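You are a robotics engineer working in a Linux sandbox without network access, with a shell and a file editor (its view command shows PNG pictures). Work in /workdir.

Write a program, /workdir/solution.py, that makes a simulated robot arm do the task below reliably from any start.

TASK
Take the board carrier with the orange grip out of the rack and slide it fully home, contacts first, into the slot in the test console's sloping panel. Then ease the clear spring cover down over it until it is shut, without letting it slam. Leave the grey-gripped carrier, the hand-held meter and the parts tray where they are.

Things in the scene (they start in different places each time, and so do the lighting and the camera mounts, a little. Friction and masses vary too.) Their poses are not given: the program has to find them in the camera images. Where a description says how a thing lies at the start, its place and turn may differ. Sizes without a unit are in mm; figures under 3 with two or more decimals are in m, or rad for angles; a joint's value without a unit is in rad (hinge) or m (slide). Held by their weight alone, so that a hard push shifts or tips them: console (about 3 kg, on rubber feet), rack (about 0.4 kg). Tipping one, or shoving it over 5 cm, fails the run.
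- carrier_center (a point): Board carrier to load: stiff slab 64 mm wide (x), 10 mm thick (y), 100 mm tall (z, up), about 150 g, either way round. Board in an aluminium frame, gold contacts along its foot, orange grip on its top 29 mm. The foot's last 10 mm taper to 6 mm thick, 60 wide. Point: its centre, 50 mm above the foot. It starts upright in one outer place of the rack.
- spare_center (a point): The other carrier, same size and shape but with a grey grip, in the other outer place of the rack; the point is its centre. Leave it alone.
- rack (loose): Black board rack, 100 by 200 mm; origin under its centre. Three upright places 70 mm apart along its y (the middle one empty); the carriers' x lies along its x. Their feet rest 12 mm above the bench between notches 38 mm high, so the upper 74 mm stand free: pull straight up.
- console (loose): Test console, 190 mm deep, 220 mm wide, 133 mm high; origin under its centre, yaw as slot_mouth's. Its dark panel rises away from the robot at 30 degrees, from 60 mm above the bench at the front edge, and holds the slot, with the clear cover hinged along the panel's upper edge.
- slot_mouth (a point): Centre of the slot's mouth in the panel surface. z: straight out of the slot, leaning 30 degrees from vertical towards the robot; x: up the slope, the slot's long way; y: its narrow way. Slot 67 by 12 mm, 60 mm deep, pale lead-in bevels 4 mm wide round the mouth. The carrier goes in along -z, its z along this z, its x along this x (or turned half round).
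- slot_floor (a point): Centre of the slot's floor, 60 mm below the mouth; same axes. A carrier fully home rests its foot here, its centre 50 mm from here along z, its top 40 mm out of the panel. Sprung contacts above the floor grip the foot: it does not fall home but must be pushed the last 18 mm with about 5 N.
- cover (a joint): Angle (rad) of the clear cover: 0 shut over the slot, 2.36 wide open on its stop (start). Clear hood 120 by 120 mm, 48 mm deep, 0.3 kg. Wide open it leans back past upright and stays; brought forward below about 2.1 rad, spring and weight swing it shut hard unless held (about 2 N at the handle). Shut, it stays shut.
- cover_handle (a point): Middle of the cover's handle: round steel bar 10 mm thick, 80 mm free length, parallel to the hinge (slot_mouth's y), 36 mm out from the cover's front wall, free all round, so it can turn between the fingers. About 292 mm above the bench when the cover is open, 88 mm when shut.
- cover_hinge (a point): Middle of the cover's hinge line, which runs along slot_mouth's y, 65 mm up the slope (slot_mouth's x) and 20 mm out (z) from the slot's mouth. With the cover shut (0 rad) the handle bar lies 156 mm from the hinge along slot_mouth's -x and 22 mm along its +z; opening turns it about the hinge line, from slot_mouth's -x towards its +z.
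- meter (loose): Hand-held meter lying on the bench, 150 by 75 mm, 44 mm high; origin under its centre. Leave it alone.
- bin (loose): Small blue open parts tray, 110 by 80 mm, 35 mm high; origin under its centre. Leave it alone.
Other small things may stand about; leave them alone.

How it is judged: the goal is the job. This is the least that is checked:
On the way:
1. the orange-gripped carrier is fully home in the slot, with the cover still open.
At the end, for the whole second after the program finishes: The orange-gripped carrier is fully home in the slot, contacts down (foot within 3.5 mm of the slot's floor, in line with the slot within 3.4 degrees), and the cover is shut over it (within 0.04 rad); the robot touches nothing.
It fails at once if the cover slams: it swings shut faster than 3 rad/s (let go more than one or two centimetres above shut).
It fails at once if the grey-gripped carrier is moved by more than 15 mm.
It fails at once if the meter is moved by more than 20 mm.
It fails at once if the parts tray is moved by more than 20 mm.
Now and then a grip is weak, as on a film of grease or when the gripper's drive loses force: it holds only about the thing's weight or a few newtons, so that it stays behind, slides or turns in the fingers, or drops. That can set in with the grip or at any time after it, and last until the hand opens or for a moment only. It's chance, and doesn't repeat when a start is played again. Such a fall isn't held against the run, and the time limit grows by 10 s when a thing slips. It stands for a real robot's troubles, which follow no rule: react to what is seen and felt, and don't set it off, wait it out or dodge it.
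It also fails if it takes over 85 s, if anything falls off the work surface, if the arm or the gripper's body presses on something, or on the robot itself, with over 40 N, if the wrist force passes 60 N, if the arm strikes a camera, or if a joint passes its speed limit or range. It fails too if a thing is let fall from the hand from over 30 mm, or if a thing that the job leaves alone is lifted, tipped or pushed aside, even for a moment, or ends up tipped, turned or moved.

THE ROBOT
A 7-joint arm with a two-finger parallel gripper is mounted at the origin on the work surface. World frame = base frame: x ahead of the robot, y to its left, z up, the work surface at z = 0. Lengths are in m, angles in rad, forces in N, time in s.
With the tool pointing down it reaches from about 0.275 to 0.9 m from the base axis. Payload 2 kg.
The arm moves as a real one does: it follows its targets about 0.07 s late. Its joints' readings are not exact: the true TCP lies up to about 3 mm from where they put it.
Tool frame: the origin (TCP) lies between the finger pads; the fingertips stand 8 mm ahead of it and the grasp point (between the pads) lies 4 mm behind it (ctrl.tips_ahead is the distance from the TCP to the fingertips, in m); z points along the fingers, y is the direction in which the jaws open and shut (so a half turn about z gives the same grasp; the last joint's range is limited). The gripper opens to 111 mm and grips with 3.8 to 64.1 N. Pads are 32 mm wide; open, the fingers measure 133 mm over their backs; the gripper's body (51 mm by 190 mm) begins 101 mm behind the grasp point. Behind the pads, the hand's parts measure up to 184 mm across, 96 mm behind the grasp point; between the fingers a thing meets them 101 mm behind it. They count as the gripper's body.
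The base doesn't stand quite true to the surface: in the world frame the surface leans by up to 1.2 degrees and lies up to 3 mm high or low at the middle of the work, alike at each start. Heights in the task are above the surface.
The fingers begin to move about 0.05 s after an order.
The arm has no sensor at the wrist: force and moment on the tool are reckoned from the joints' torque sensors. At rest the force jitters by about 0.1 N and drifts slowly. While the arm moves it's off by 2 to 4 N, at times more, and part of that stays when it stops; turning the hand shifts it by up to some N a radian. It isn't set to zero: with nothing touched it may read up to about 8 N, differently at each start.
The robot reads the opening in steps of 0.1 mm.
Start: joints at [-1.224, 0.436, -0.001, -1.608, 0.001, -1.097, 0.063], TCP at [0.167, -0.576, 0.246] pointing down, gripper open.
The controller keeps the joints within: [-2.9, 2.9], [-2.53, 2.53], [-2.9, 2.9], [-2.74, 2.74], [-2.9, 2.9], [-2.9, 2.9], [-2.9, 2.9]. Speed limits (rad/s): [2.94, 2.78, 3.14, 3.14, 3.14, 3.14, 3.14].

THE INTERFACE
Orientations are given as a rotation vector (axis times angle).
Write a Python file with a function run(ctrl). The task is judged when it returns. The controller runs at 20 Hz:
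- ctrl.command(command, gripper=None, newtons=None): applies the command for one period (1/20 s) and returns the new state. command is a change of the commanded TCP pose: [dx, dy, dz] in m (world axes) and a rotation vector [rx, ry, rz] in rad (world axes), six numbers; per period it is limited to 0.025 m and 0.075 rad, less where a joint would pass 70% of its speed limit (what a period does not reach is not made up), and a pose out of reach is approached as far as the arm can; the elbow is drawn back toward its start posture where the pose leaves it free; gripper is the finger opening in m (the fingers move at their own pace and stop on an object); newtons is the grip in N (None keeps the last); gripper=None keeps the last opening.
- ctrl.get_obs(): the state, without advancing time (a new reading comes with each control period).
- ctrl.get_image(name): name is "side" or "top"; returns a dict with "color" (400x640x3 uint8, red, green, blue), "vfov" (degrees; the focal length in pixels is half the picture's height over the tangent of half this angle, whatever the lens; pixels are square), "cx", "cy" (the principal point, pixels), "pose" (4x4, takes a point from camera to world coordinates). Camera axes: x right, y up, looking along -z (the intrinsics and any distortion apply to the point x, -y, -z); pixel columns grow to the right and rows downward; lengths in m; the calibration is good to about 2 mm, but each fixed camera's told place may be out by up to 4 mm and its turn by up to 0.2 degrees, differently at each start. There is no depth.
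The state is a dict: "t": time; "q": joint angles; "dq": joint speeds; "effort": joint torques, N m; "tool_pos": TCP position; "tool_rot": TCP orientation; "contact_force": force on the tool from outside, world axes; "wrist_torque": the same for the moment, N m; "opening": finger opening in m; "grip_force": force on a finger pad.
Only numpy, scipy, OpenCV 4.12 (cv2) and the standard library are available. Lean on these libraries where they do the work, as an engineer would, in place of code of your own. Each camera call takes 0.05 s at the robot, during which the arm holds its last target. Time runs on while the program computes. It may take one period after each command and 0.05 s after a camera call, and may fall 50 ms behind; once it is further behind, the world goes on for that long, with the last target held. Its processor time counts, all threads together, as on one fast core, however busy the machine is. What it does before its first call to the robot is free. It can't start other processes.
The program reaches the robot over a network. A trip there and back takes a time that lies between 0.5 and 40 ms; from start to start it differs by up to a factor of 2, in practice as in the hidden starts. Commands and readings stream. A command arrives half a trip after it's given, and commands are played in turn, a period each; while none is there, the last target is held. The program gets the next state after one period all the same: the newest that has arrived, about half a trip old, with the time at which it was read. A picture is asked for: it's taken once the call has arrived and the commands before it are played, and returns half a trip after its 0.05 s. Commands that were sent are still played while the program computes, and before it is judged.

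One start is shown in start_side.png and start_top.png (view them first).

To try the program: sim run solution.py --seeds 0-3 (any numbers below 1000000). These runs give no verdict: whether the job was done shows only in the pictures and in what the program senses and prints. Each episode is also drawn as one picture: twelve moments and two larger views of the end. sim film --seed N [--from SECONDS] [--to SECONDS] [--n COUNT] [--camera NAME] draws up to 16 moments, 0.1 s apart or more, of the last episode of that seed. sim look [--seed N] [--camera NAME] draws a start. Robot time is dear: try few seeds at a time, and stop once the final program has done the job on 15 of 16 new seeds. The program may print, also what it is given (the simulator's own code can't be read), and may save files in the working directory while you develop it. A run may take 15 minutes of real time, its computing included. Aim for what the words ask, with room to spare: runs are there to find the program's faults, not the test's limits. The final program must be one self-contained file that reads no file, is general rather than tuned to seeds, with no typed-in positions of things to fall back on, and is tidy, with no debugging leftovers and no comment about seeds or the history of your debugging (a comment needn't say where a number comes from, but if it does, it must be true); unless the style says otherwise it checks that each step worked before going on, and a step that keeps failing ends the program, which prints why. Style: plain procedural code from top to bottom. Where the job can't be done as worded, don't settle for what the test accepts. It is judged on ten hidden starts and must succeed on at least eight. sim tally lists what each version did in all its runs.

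View /workdir/start_side.png

View /workdir/start_top.png

```bash
cd /workdir; ls -la; sim --help; sim run --help; sim look --help; sim film --help; nproc; python3 -c "import matplotlib, PIL"
```

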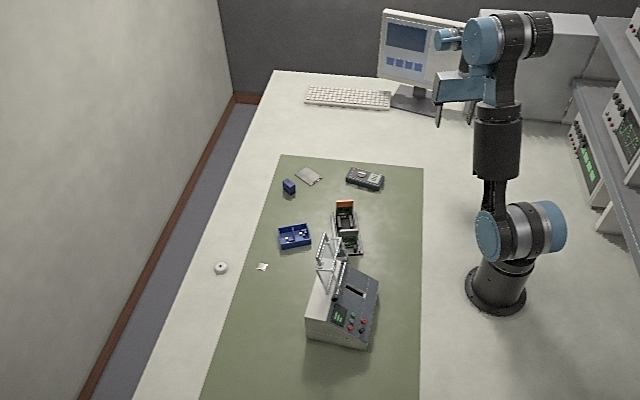

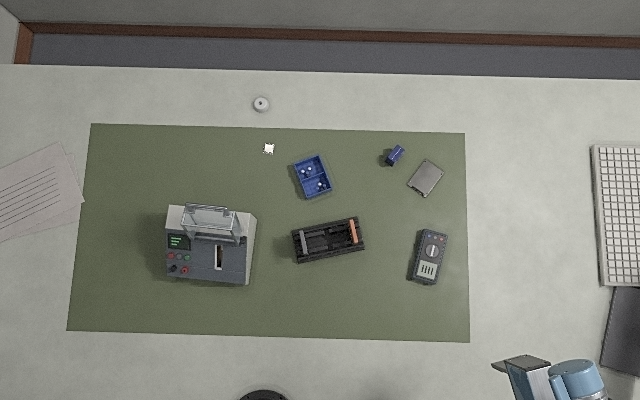

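```text
total 688
drwxr-xr-x  3 agent agent   4096 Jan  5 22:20 .
drwxr-xr-x 23 root  root    4096 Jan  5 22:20 ..
drwxr-xr-x  2 agent agent   4096 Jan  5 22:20 pics
-rw-r--r--  1 agent agent 344978 Jan  1  1970 start_side.png
-rw-r--r--  1 agent agent 341483 Jan  1  1970 start_top.png
usage: sim [-h] {run,look,film,tally} ...

positional arguments:
  {run,look,film,tally}

options:
  -h, --help            show this help message and exit
usage: sim run [-h] [--seeds SEEDS] [--film] program

positional arguments:
  program

options:
  -h, --help     show this help message and exit
  --seeds SEEDS
  --film
usage: sim look [-h] [--seed SEED] [--camera CAMERA]

options:
  -h, --help       show this help message and exit
  --seed SEED
  --camera CAMERA
usage: sim film [-h] [--seed SEED] [--from START] [--to STOP] [--n N]
                [--camera CAMERA]

options:
  -h, --help       show this help message and exit
  --seed SEED
  --from START
  --to STOP
  --n N
  --camera CAMERA
4
Traceback (most recent call last):
  File "<string>", line 1, in <module>
    import matplotlib, PIL
ModuleNotFoundError: No module named 'matplotlib'
```

```bash
cd /workdir; mkdir -p data; cat > cap.py <<'E'
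import numpy as np, pickle, time, os
def run(ctrl):
    o=ctrl.get_obs()
    d={'obs':o,'top':[ctrl.get_image('top') for i in range(4)],'side':[ctrl.get_image('side') for i in range(4)]}
    np.set_printoptions(precision=4,suppress=True)
    print(o, ctrl.tips_ahead, [a for a in dir(ctrl) if a[0]!='_'])
    for n in('top','side'): print({k:v for k,v in d[n][0].items() if k!='color'})
    pickle.dump(d,open('/workdir/data/cap_%d.pkl'%(abs(d['top'][0]['pose'][0,3])*1e6),'wb'))
E
time sim run cap.py --seeds 0-1; sim look --seed 2; ls data pics; sim tally
```

```text
seed 0: ran (1.74 s)
  peaks (forces smoothed over 0.04 s; joint_speed as a share of its limit): {'wrist_N': 0.02, 'joint_speed': 0.0}
  printed:
    {'t': 0.0, 'q': array([-1.2236,  0.437 , -0.0011, -1.609 ,  0.0007, -1.0971,  0.063 ]), 'dq': array([-0.001 , -0.0004, -0.0007, -0.    ,  0.0003,  0.0013,  0.0004]), 'effort': array([ -1.4267, -41.8053,  -3.5541,  16.8995,  -1.5271,   0.7373,
             0.1461]), 'tool_pos': array([ 0.1674, -0.5757,  0.2458]), 'tool_rot': array([-2.5116,  1.8856,  0.0019]), 'contact_force': array([ 2.187 ,  2.9639, -4.8855]), 'wrist_torque': array([ 0.507 , -0.1428,  0.1389]), 'grip_force': 0.0, 'opening': 0.11114199999999999} 0.008 ['MotionError', 'command', 'get_image', 'get_obs', 'tips_ahead']
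    {'vfov': 48.24489402072822, 'cx': 321.43155536431135, 'cy': 204.54632062845596, 'pose': array([[-0.0059,  0.9856, -0.1688,  0.4198],
           [-1.    , -0.0059,  0.0005, -0.145 ],
           [-0.0005,  0.1688,  0.9856,  1.3053],
           [ 0.    ,  0.    ,  0.    ,  1.    ]])}
    {'vfov': 46.40877188674888, 'cx': 319.08276151593566, 'cy': 202.52211581918596, 'pose': array([[-0.9821,  0.1558, -0.1061,  0.4472],
           [-0.1864, -0.7183,  0.6703,  0.9064],
           [ 0.0282,  0.678 ,  0.7345,  1.3295],
           [ 0.    ,  0.    ,  0.    ,  1.    ]])}
seed 1: ran (1.76 s)
  peaks (forces smoothed over 0.04 s; joint_speed as a share of its limit): {'wrist_N': 0.02, 'joint_speed': 0.0}
  printed:
    {'t': 0.0, 'q': array([-1.2236,  0.437 , -0.0011, -1.609 ,  0.0007, -1.0971,  0.063 ]), 'dq': array([-0.0009, -0.    ,  0.0011,  0.0008,  0.0004,  0.0006,  0.0007]), 'effort': array([  1.0205, -40.0433,  -1.7311,  13.2867,  -0.5097,  -0.4518,
             0.0191]), 'tool_pos': array([ 0.1674, -0.5757,  0.2458]), 'tool_rot': array([-2.5116,  1.8856,  0.0019]), 'contact_force': array([ 0.099 , -3.7093, -1.2836]), 'wrist_torque': array([ 0.0153, -0.0121,  0.0175]), 'grip_force': 0.0, 'opening': 0.11114199999999999} 0.008 ['MotionError', 'command', 'get_image', 'get_obs', 'tips_ahead']
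    {'vfov': 48.24489402072822, 'cx': 321.43155536431135, 'cy': 204.54632062845596, 'pose': array([[-0.02  ,  0.984 , -0.1768,  0.4052],
           [-0.9998, -0.0206, -0.0019, -0.1352],
           [-0.0055,  0.1768,  0.9842,  1.3282],
           [ 0.    ,  0.    ,  0.    ,  1.    ]])}
    {'vfov': 46.40877188674888, 'cx': 319.08276151593566, 'cy': 202.52211581918596, 'pose': array([[-0.9882,  0.113 , -0.1036,  0.447 ],
           [-0.1533, -0.7291,  0.6671,  0.9209],
           [-0.0001,  0.6751,  0.7378,  1.3438],
           [ 0.    ,  0.    ,  0.    ,  1.    ]])}
2 run
picture: /workdir/pics/look_1.png
data:
cap_405162.pkl
cap_419836.pkl

pics:
look_1.png
version 1, cap.py: 2 runs, on seeds 0-1; peak wrist force 0 N, highest fall 0 mm, largest shift of a thing to be left alone 0 mm
The program as it stands hasn't run.

real	0m4.780s
user	0m0.029s
sys	0m0.011s
```

View /workdir/pics/look_1.png

```bash
cd /workdir; cat > z.py <<'E'
import pickle,glob,cv2,numpy as np
print(cv2.imread('pics/look_1.png').shape)
r=[]
for f in sorted(glob.glob('data/cap*')):
    d=pickle.load(open(f,'rb'))
    r.append(np.hstack([d[n][0]['color'][...,::-1] for n in('top','side')]))
    print(np.std([i['color'].astype(float) for i in d['top']],axis=0,ddof=1).mean())
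cv2.imwrite('v.png',np.vstack(r))
a=cv2.imread('start_top.png')[185:305,150:380];b=cv2.imread('start_side.png')[190:360,230:460]
cv2.imwrite('v2.png',cv2.resize(np.vstack([a,b]),None,fx=5,fy=5,interpolation=cv2.INTER_CUBIC))
E
python3 z.py
```

View /workdir/v.png

View /workdir/v2.png

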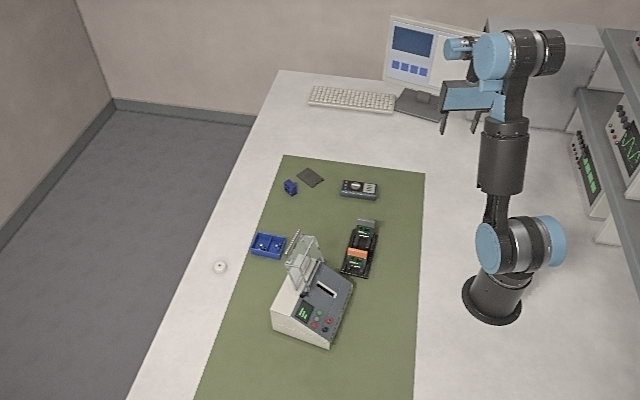

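```text
(400, 640, 3)
2.0131442271216677
2.052969776103631
```

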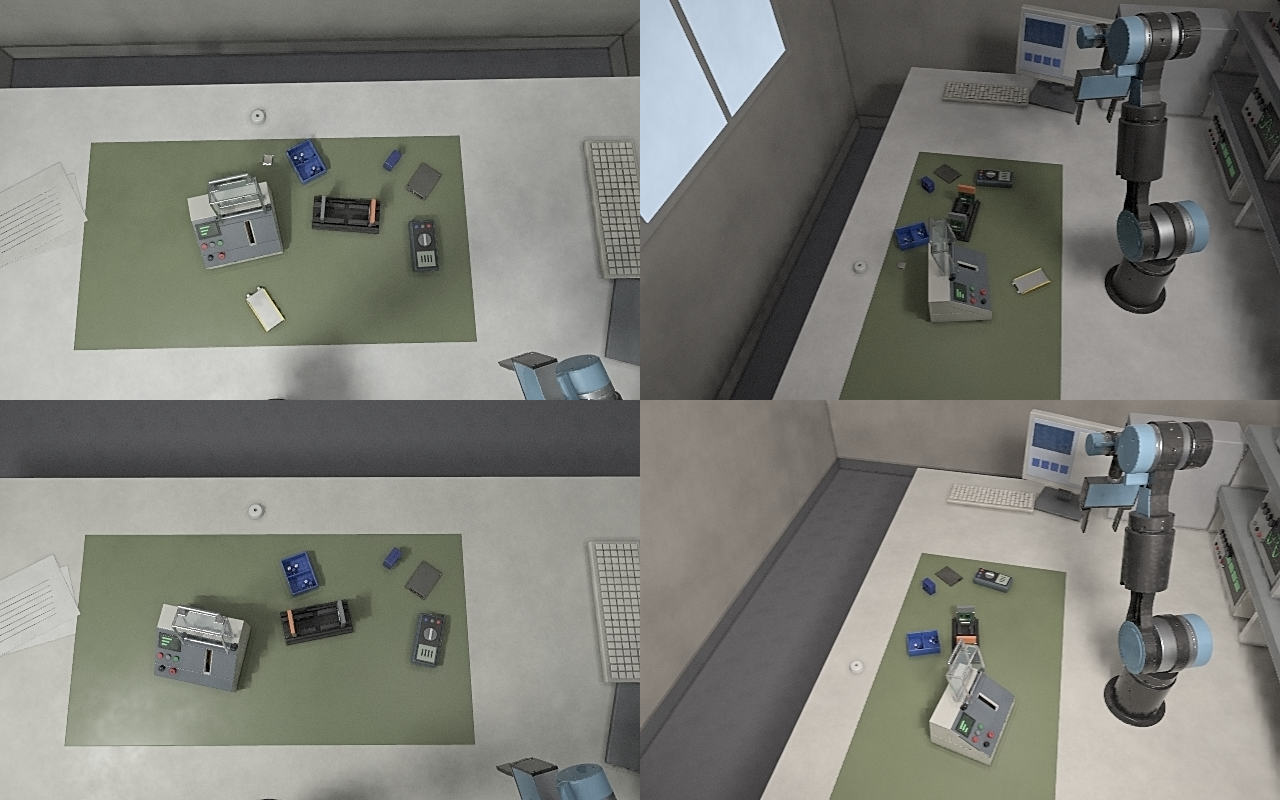

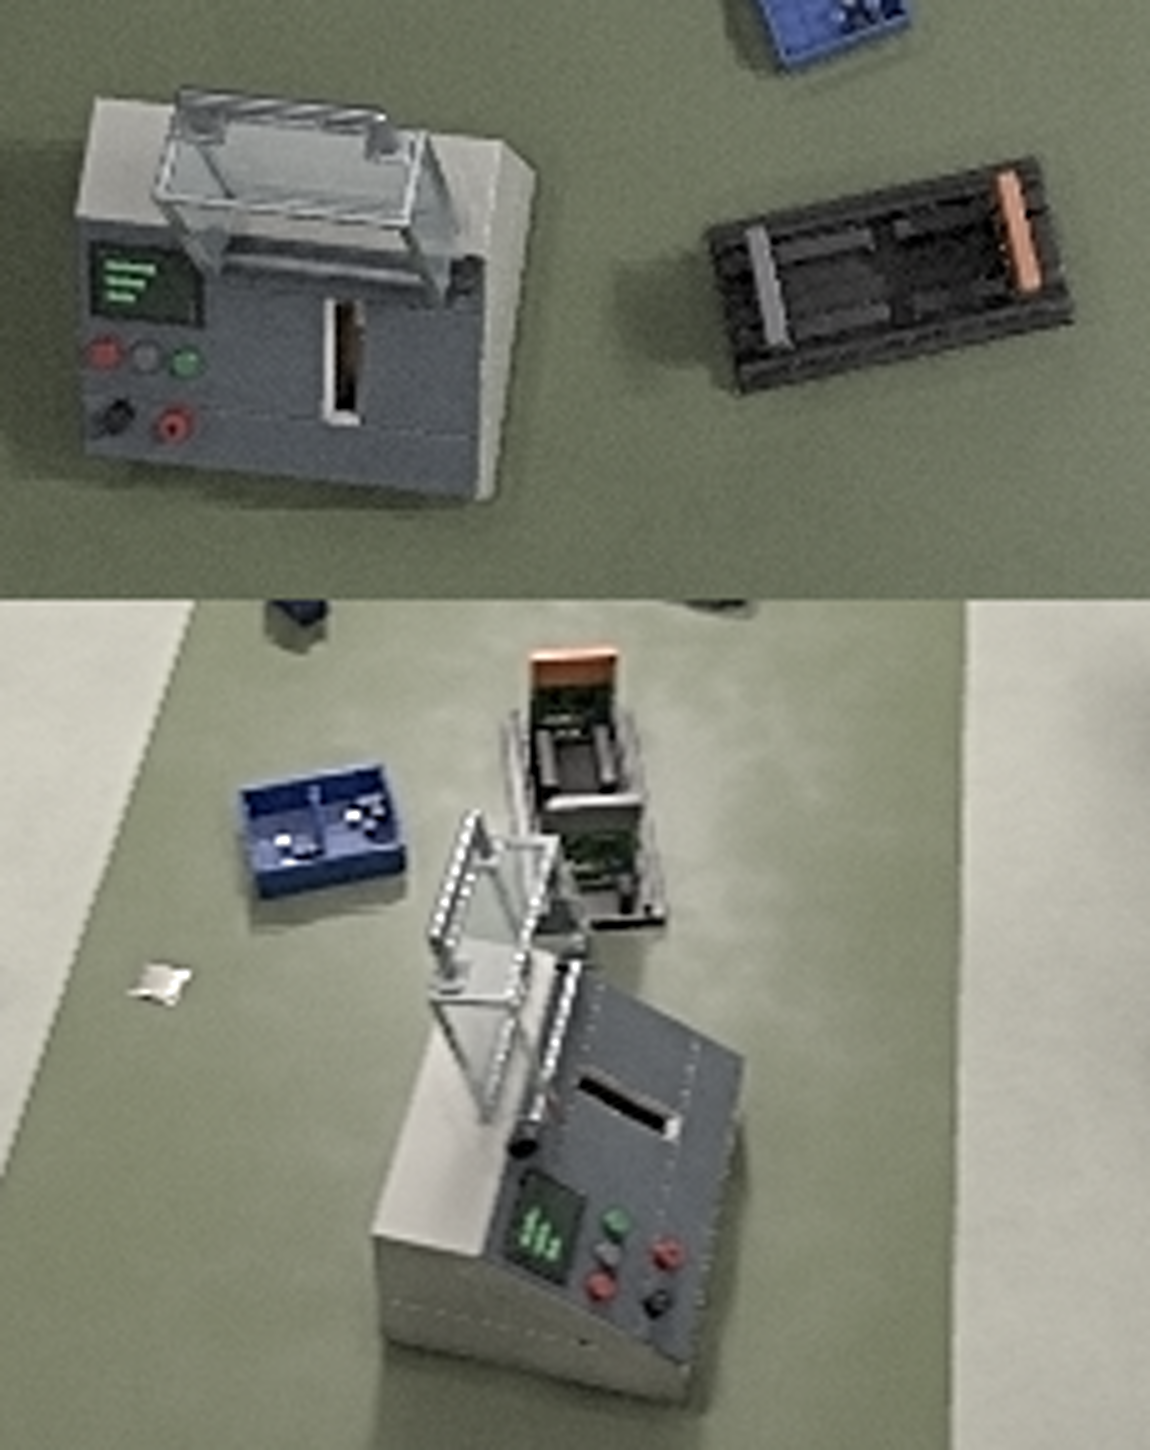

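```bash
cd /workdir; mkdir -p looks; for s in $(seq 2 25); do for c in top side; do p=$(sim look --seed $s --camera $c | awk '{print $2}'); mv $p looks/${c}_$s.png; done; done
python3 -c "
import cv2,numpy as np
t=[cv2.imread(f'looks/top_{s}.png')[110:360,110:490] for s in range(2,26)]
cv2.imwrite('v.png',np.vstack([np.hstack(t[i:i+4]) for i in range(0,24,4)]))
t=[cv2.imread(f'looks/side_{s}.png')[140:400,200:460] for s in range(2,26)]
cv2.imwrite('v2.png',np.vstack([np.hstack(t[i:i+6]) for i in range(0,24,6)]))
"
```

View /workdir/v.png

View /workdir/v2.png

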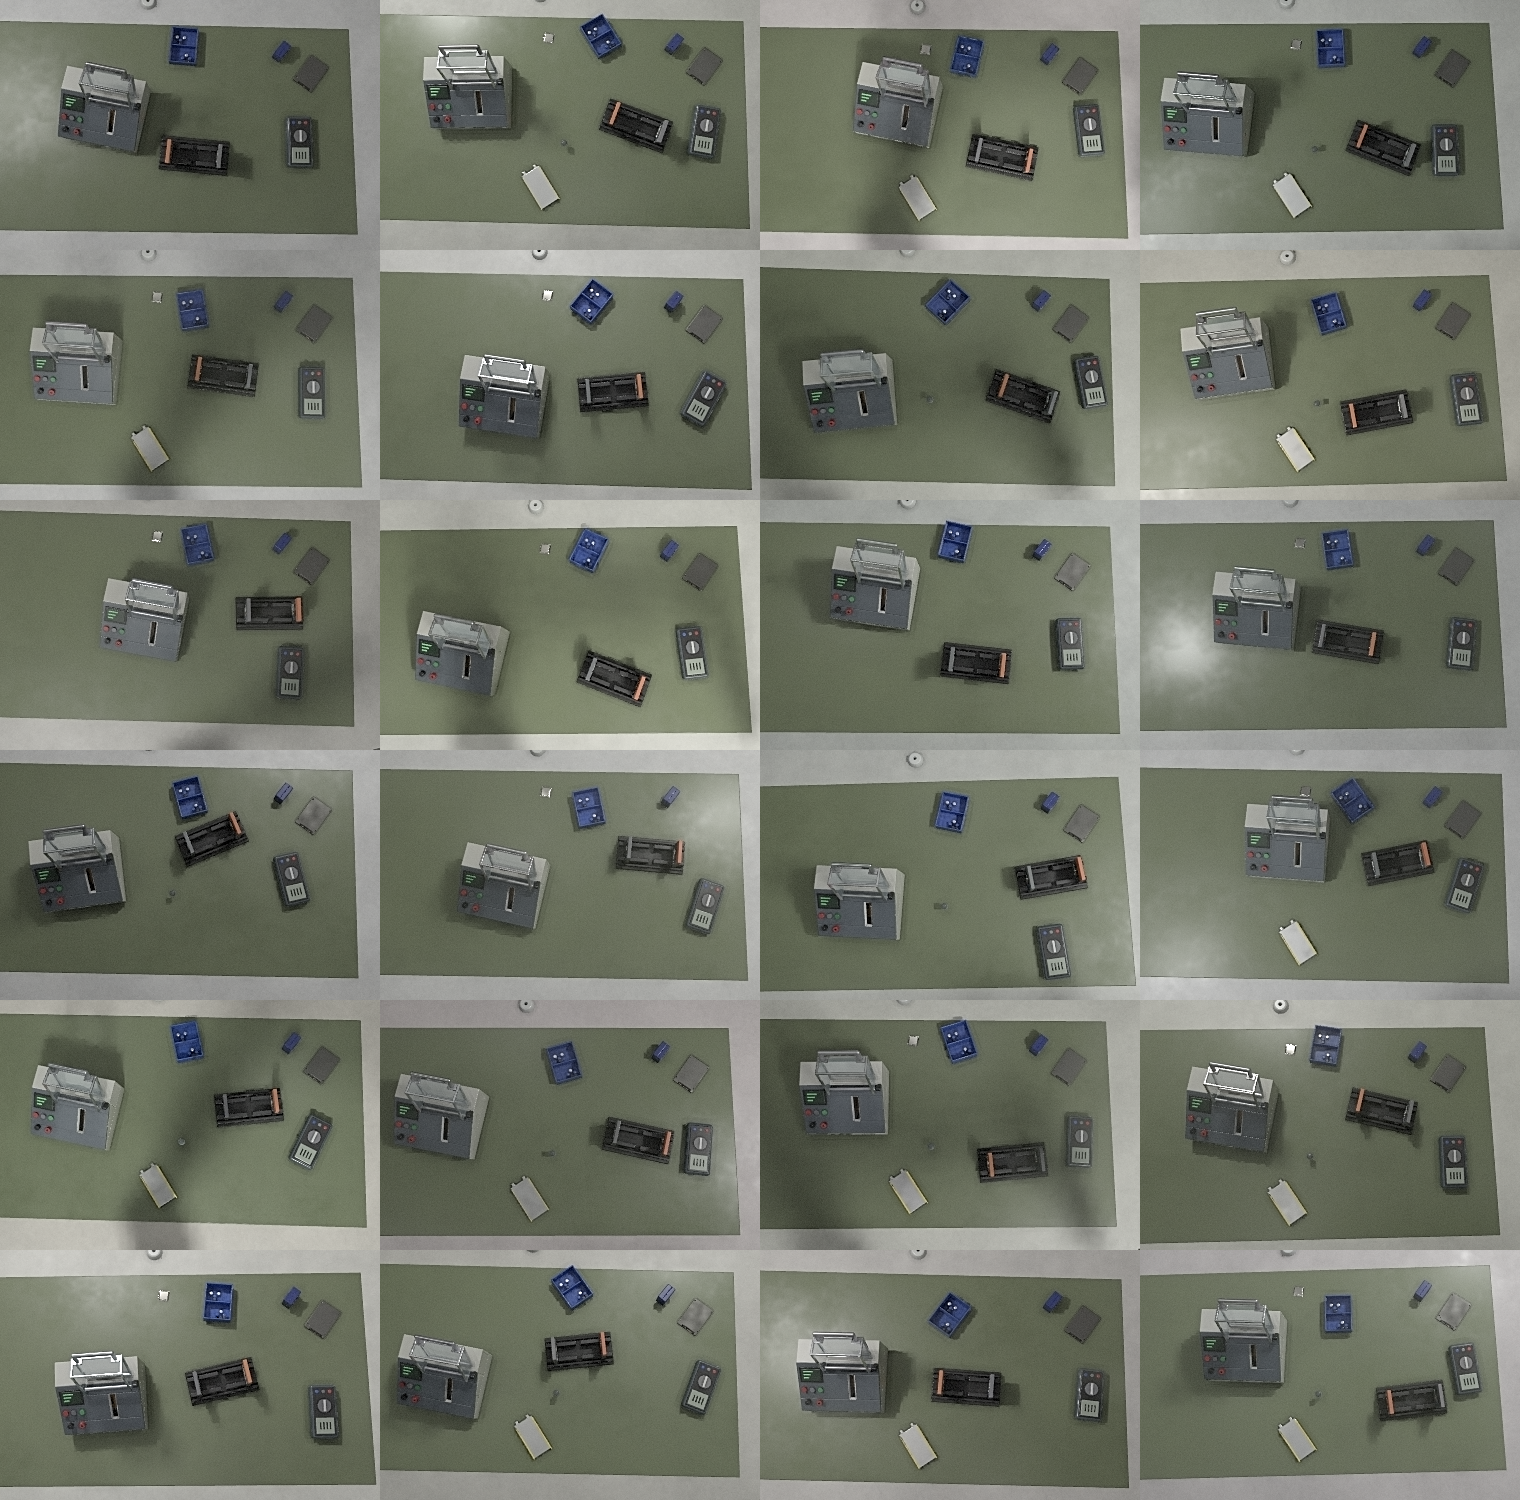

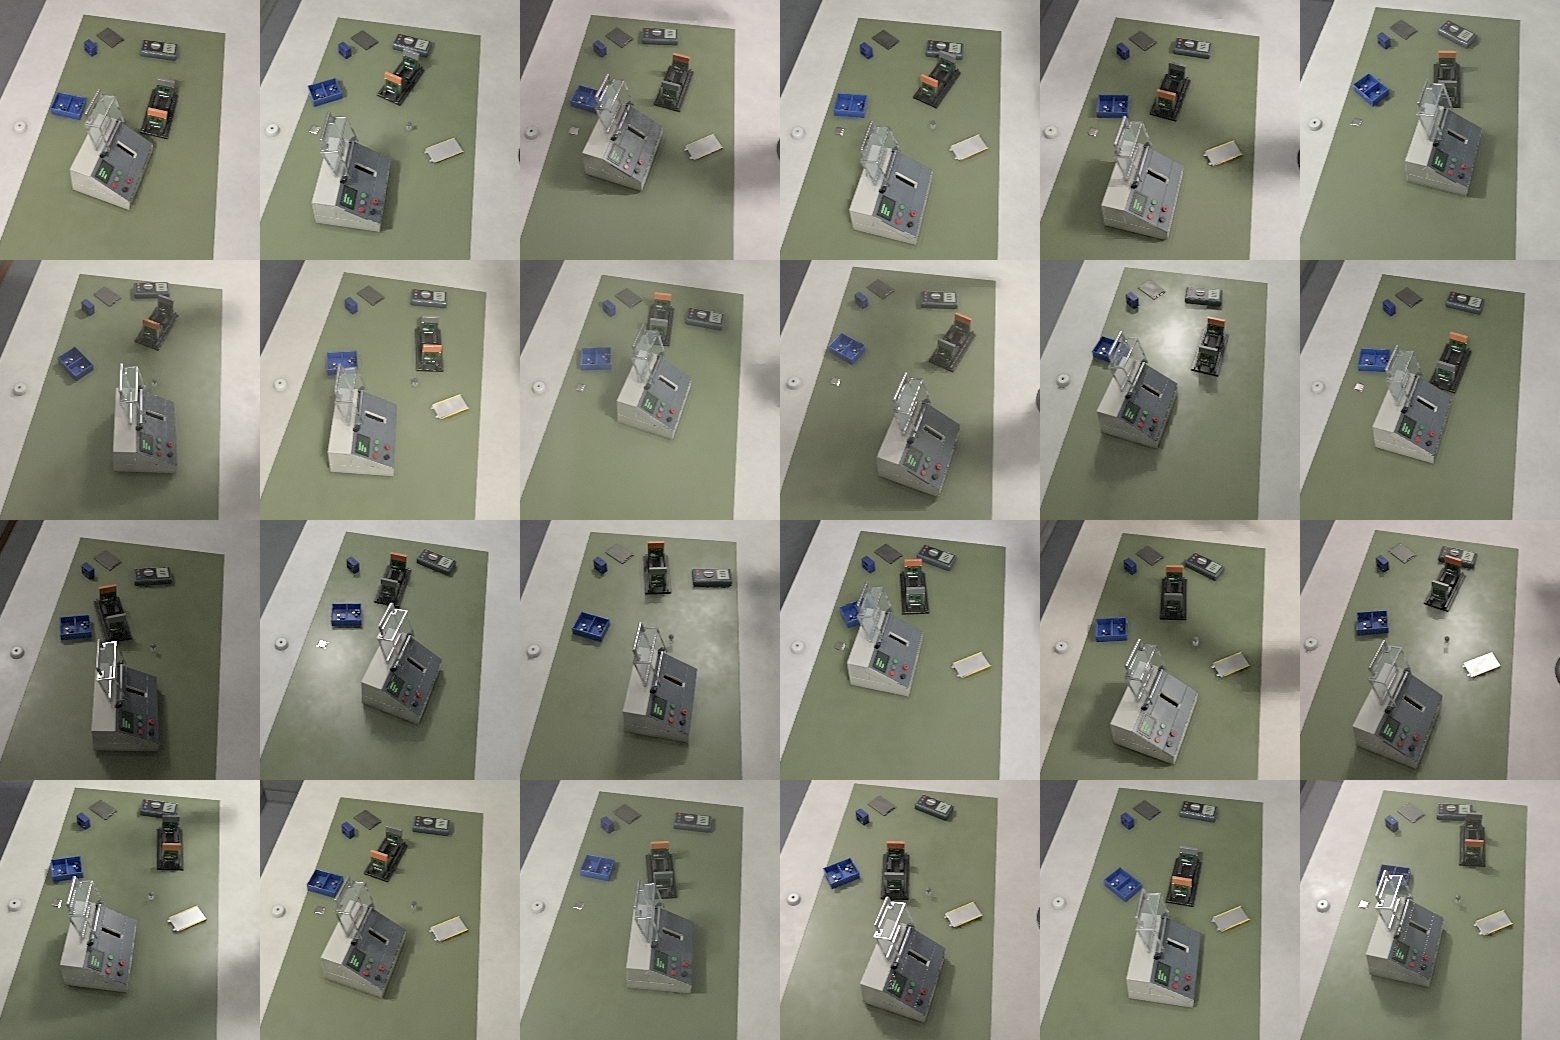

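```bash
cd /workdir; sed -i 's/^    print(o.*//; s/^    for n in.*//; s/range(4)/range(3)/g' cap.py; sim run cap.py --seeds 10-19 | tail -1
cat > probe.py <<'E'
import numpy as np, pickle
from scipy.spatial.transform import Rotation as R
def run(ctrl):
    np.set_printoptions(precision=4,suppress=True,linewidth=150)
    o=ctrl.get_obs(); S={'p':o['tool_pos'].copy(),'r':R.from_rotvec(o['tool_rot'])}; log=[]; ims=[]
    def step(p,r,g=None):
        o=ctrl.command(np.r_[p-S['p'],(r*S['r'].inv()).as_rotvec()],gripper=g); S['p']=p;S['r']=r
        log.append(dict(o,cp=p,cr=r.as_rotvec())); return o
    def move(p,r,g=None):
        p=np.array(p,float);p0,r0=S['p'],S['r'];w=(r*r0.inv()).as_rotvec()
        n=int(max(np.linalg.norm(p-p0)/.25,np.linalg.norm(w)/.7,.4)*20)+1
        for i in range(1,n+1):
            s=.5-.5*np.cos(np.pi*i/n); step(p0+s*(p-p0),R.from_rotvec(s*w)*r0,g)
        for i in range(6): o=step(p,r)
        print('at',round(o['t'],2),p,o['tool_pos']-p,(R.from_rotvec(o['tool_rot'])*r.inv()).as_rotvec(),o['q'],o['contact_force'])
    def tool(yaw,tilt): return R.from_euler('ZY',[yaw,np.pi-tilt])
    for x,y in[(.33,-.3),(.74,-.23),(.33,.1),(.33,.5),(.70,.45)]:
        move([x,y,.36],tool(0,0),0); move([x,y,.03],tool(0,0))
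        for i in range(4): o=step(S['p']-[0,0,.0005],S['r'])
        f0=o['contact_force']
        for i in range(80):
            o=step(S['p']-[0,0,.0005],S['r'])
            if o['contact_force'][2]-f0[2]>10:break
        print('touch',[(round(l['tool_pos'][2],4),round(l['cp'][2],4),round(l['contact_force'][2]-f0[2],1)) for l in log[-6:]].__str__().replace('np.float64',''))
        move([x,y,.36],tool(0,0))
    move([.38,.0,.36],tool(0,0),.04)
    for t in(.52,.8,1.0):
        move([.38,.0,.2],tool(0,t)); ims.append((ctrl.get_obs(),ctrl.get_image('top'),ctrl.get_image('side')))
    pickle.dump((log,ims),open('/workdir/data/probe.pkl','wb'))
E
sim run probe.py --seeds 0
```

```text
10 run
seed 0: stopped at 26.45 s: the arm or the gripper's body pressed on something with over 40 N (26.45 s)
  peaks (forces smoothed over 0.04 s; joint_speed as a share of its limit): {'wrist_N': 44.92, 'joint_speed': 0.72}
  printed:
    at 2.95 [ 0.33 -0.3   0.36] [-0.0001 -0.0003  0.0004] [ 0.0005  0.0018 -0.0002] [-0.5359  0.1034 -0.1272 -1.772   0.013  -1.2687  2.4754] [ 7.5693 -8.1418 -5.9393]
    at 4.6 [ 0.33 -0.3   0.03] [ 0.0007 -0.0006  0.0018] [-0.0007 -0.0006  0.0005] [-0.5894  0.5517 -0.0816 -2.1516  0.0998 -0.4407  2.392 ] [ 7.3185 -7.8111 -5.7794]
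    touch [((0.0114), (0.01), (0.6)), ((0.0109), (0.0095), (0.5)), ((0.0104), (0.009), (0.5)), ((0.0099), (0.0085), (0.7)), ((0.0094), (0.008), (0.5)), ((0.009), (0.0075), (21.9))]
    at 8.6 [ 0.33 -0.3   0.36] [ 0.0002 -0.0004  0.0007] [ 0.0001  0.001  -0.0001] [-0.535   0.1035 -0.1283 -1.7714  0.0133 -1.2684  2.4751] [ 6.6366 -8.1661 -4.7569]
    at 10.6 [ 0.74 -0.23  0.36] [0.0004 0.0001 0.0019] [-0.0003 -0.0003  0.0009] [-0.246   0.7326 -0.0148 -0.819   0.0097 -1.5898  2.8839] [ 7.3806 -7.5109 -5.0281]
    at 12.25 [ 0.74 -0.23  0.03] [-0.0003 -0.0011  0.0013] [-0.0003  0.0015 -0.0009] [-0.2247  0.954  -0.0567 -1.2175  0.0551 -0.9729  2.8539] [ 7.8093 -7.6986 -5.7949]
    touch [((0.0049), (0.0035), (0.8)), ((0.0044), (0.003), (0.6)), ((0.0039), (0.0025), (0.6)), ((0.0034), (0.002), (1.0)), ((0.003), (0.0015), (8.4)), ((0.003), (0.001), (13.8))]
    at 16.9 [ 0.74 -0.23  0.36] [ 0.0001 -0.0003  0.0012] [0.0002 0.0007 0.0002] [-0.2283  0.7431 -0.0621 -0.8082  0.042  -1.592   2.8682] [ 7.706  -7.2752 -5.8434]
    at 19.35 [0.33 0.1  0.36] [ 0.0002 -0.0015  0.0005] [0.0004 0.0019 0.0069] [ 1.4465  0.6123 -1.5657 -1.7918  0.6242 -1.3895  2.8861] [ 7.956  -8.1226 -5.7631]
    at 21.0 [0.33 0.1  0.03] [0.0004 0.0001 0.0013] [ 0.0009 -0.0001 -0.0068] [ 0.8896  0.717  -0.7053 -2.2172  0.9584 -0.5487  2.5856] [ 6.9425 -7.4079 -5.011 ]
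    touch [((0.0119), (0.0105), (-0.1)), ((0.0114), (0.01), (0.2)), ((0.0109), (0.0095), (0.2)), ((0.0104), (0.009), (0.1)), ((0.0099), (0.0085), (0.5)), ((0.0097), (0.008), (41.3))]
    at 24.95 [0.33 0.1  0.36] [-0.0001 -0.0006  0.0005] [ 0.0004  0.0018 -0.0003] [ 1.4441  0.6212 -1.5721 -1.7913  0.6327 -1.3945  2.8845] [ 6.0777 -6.6927 -5.3153]
seed 0 drawn, picture: /workdir/pics/film_13_0.png
1 run
```

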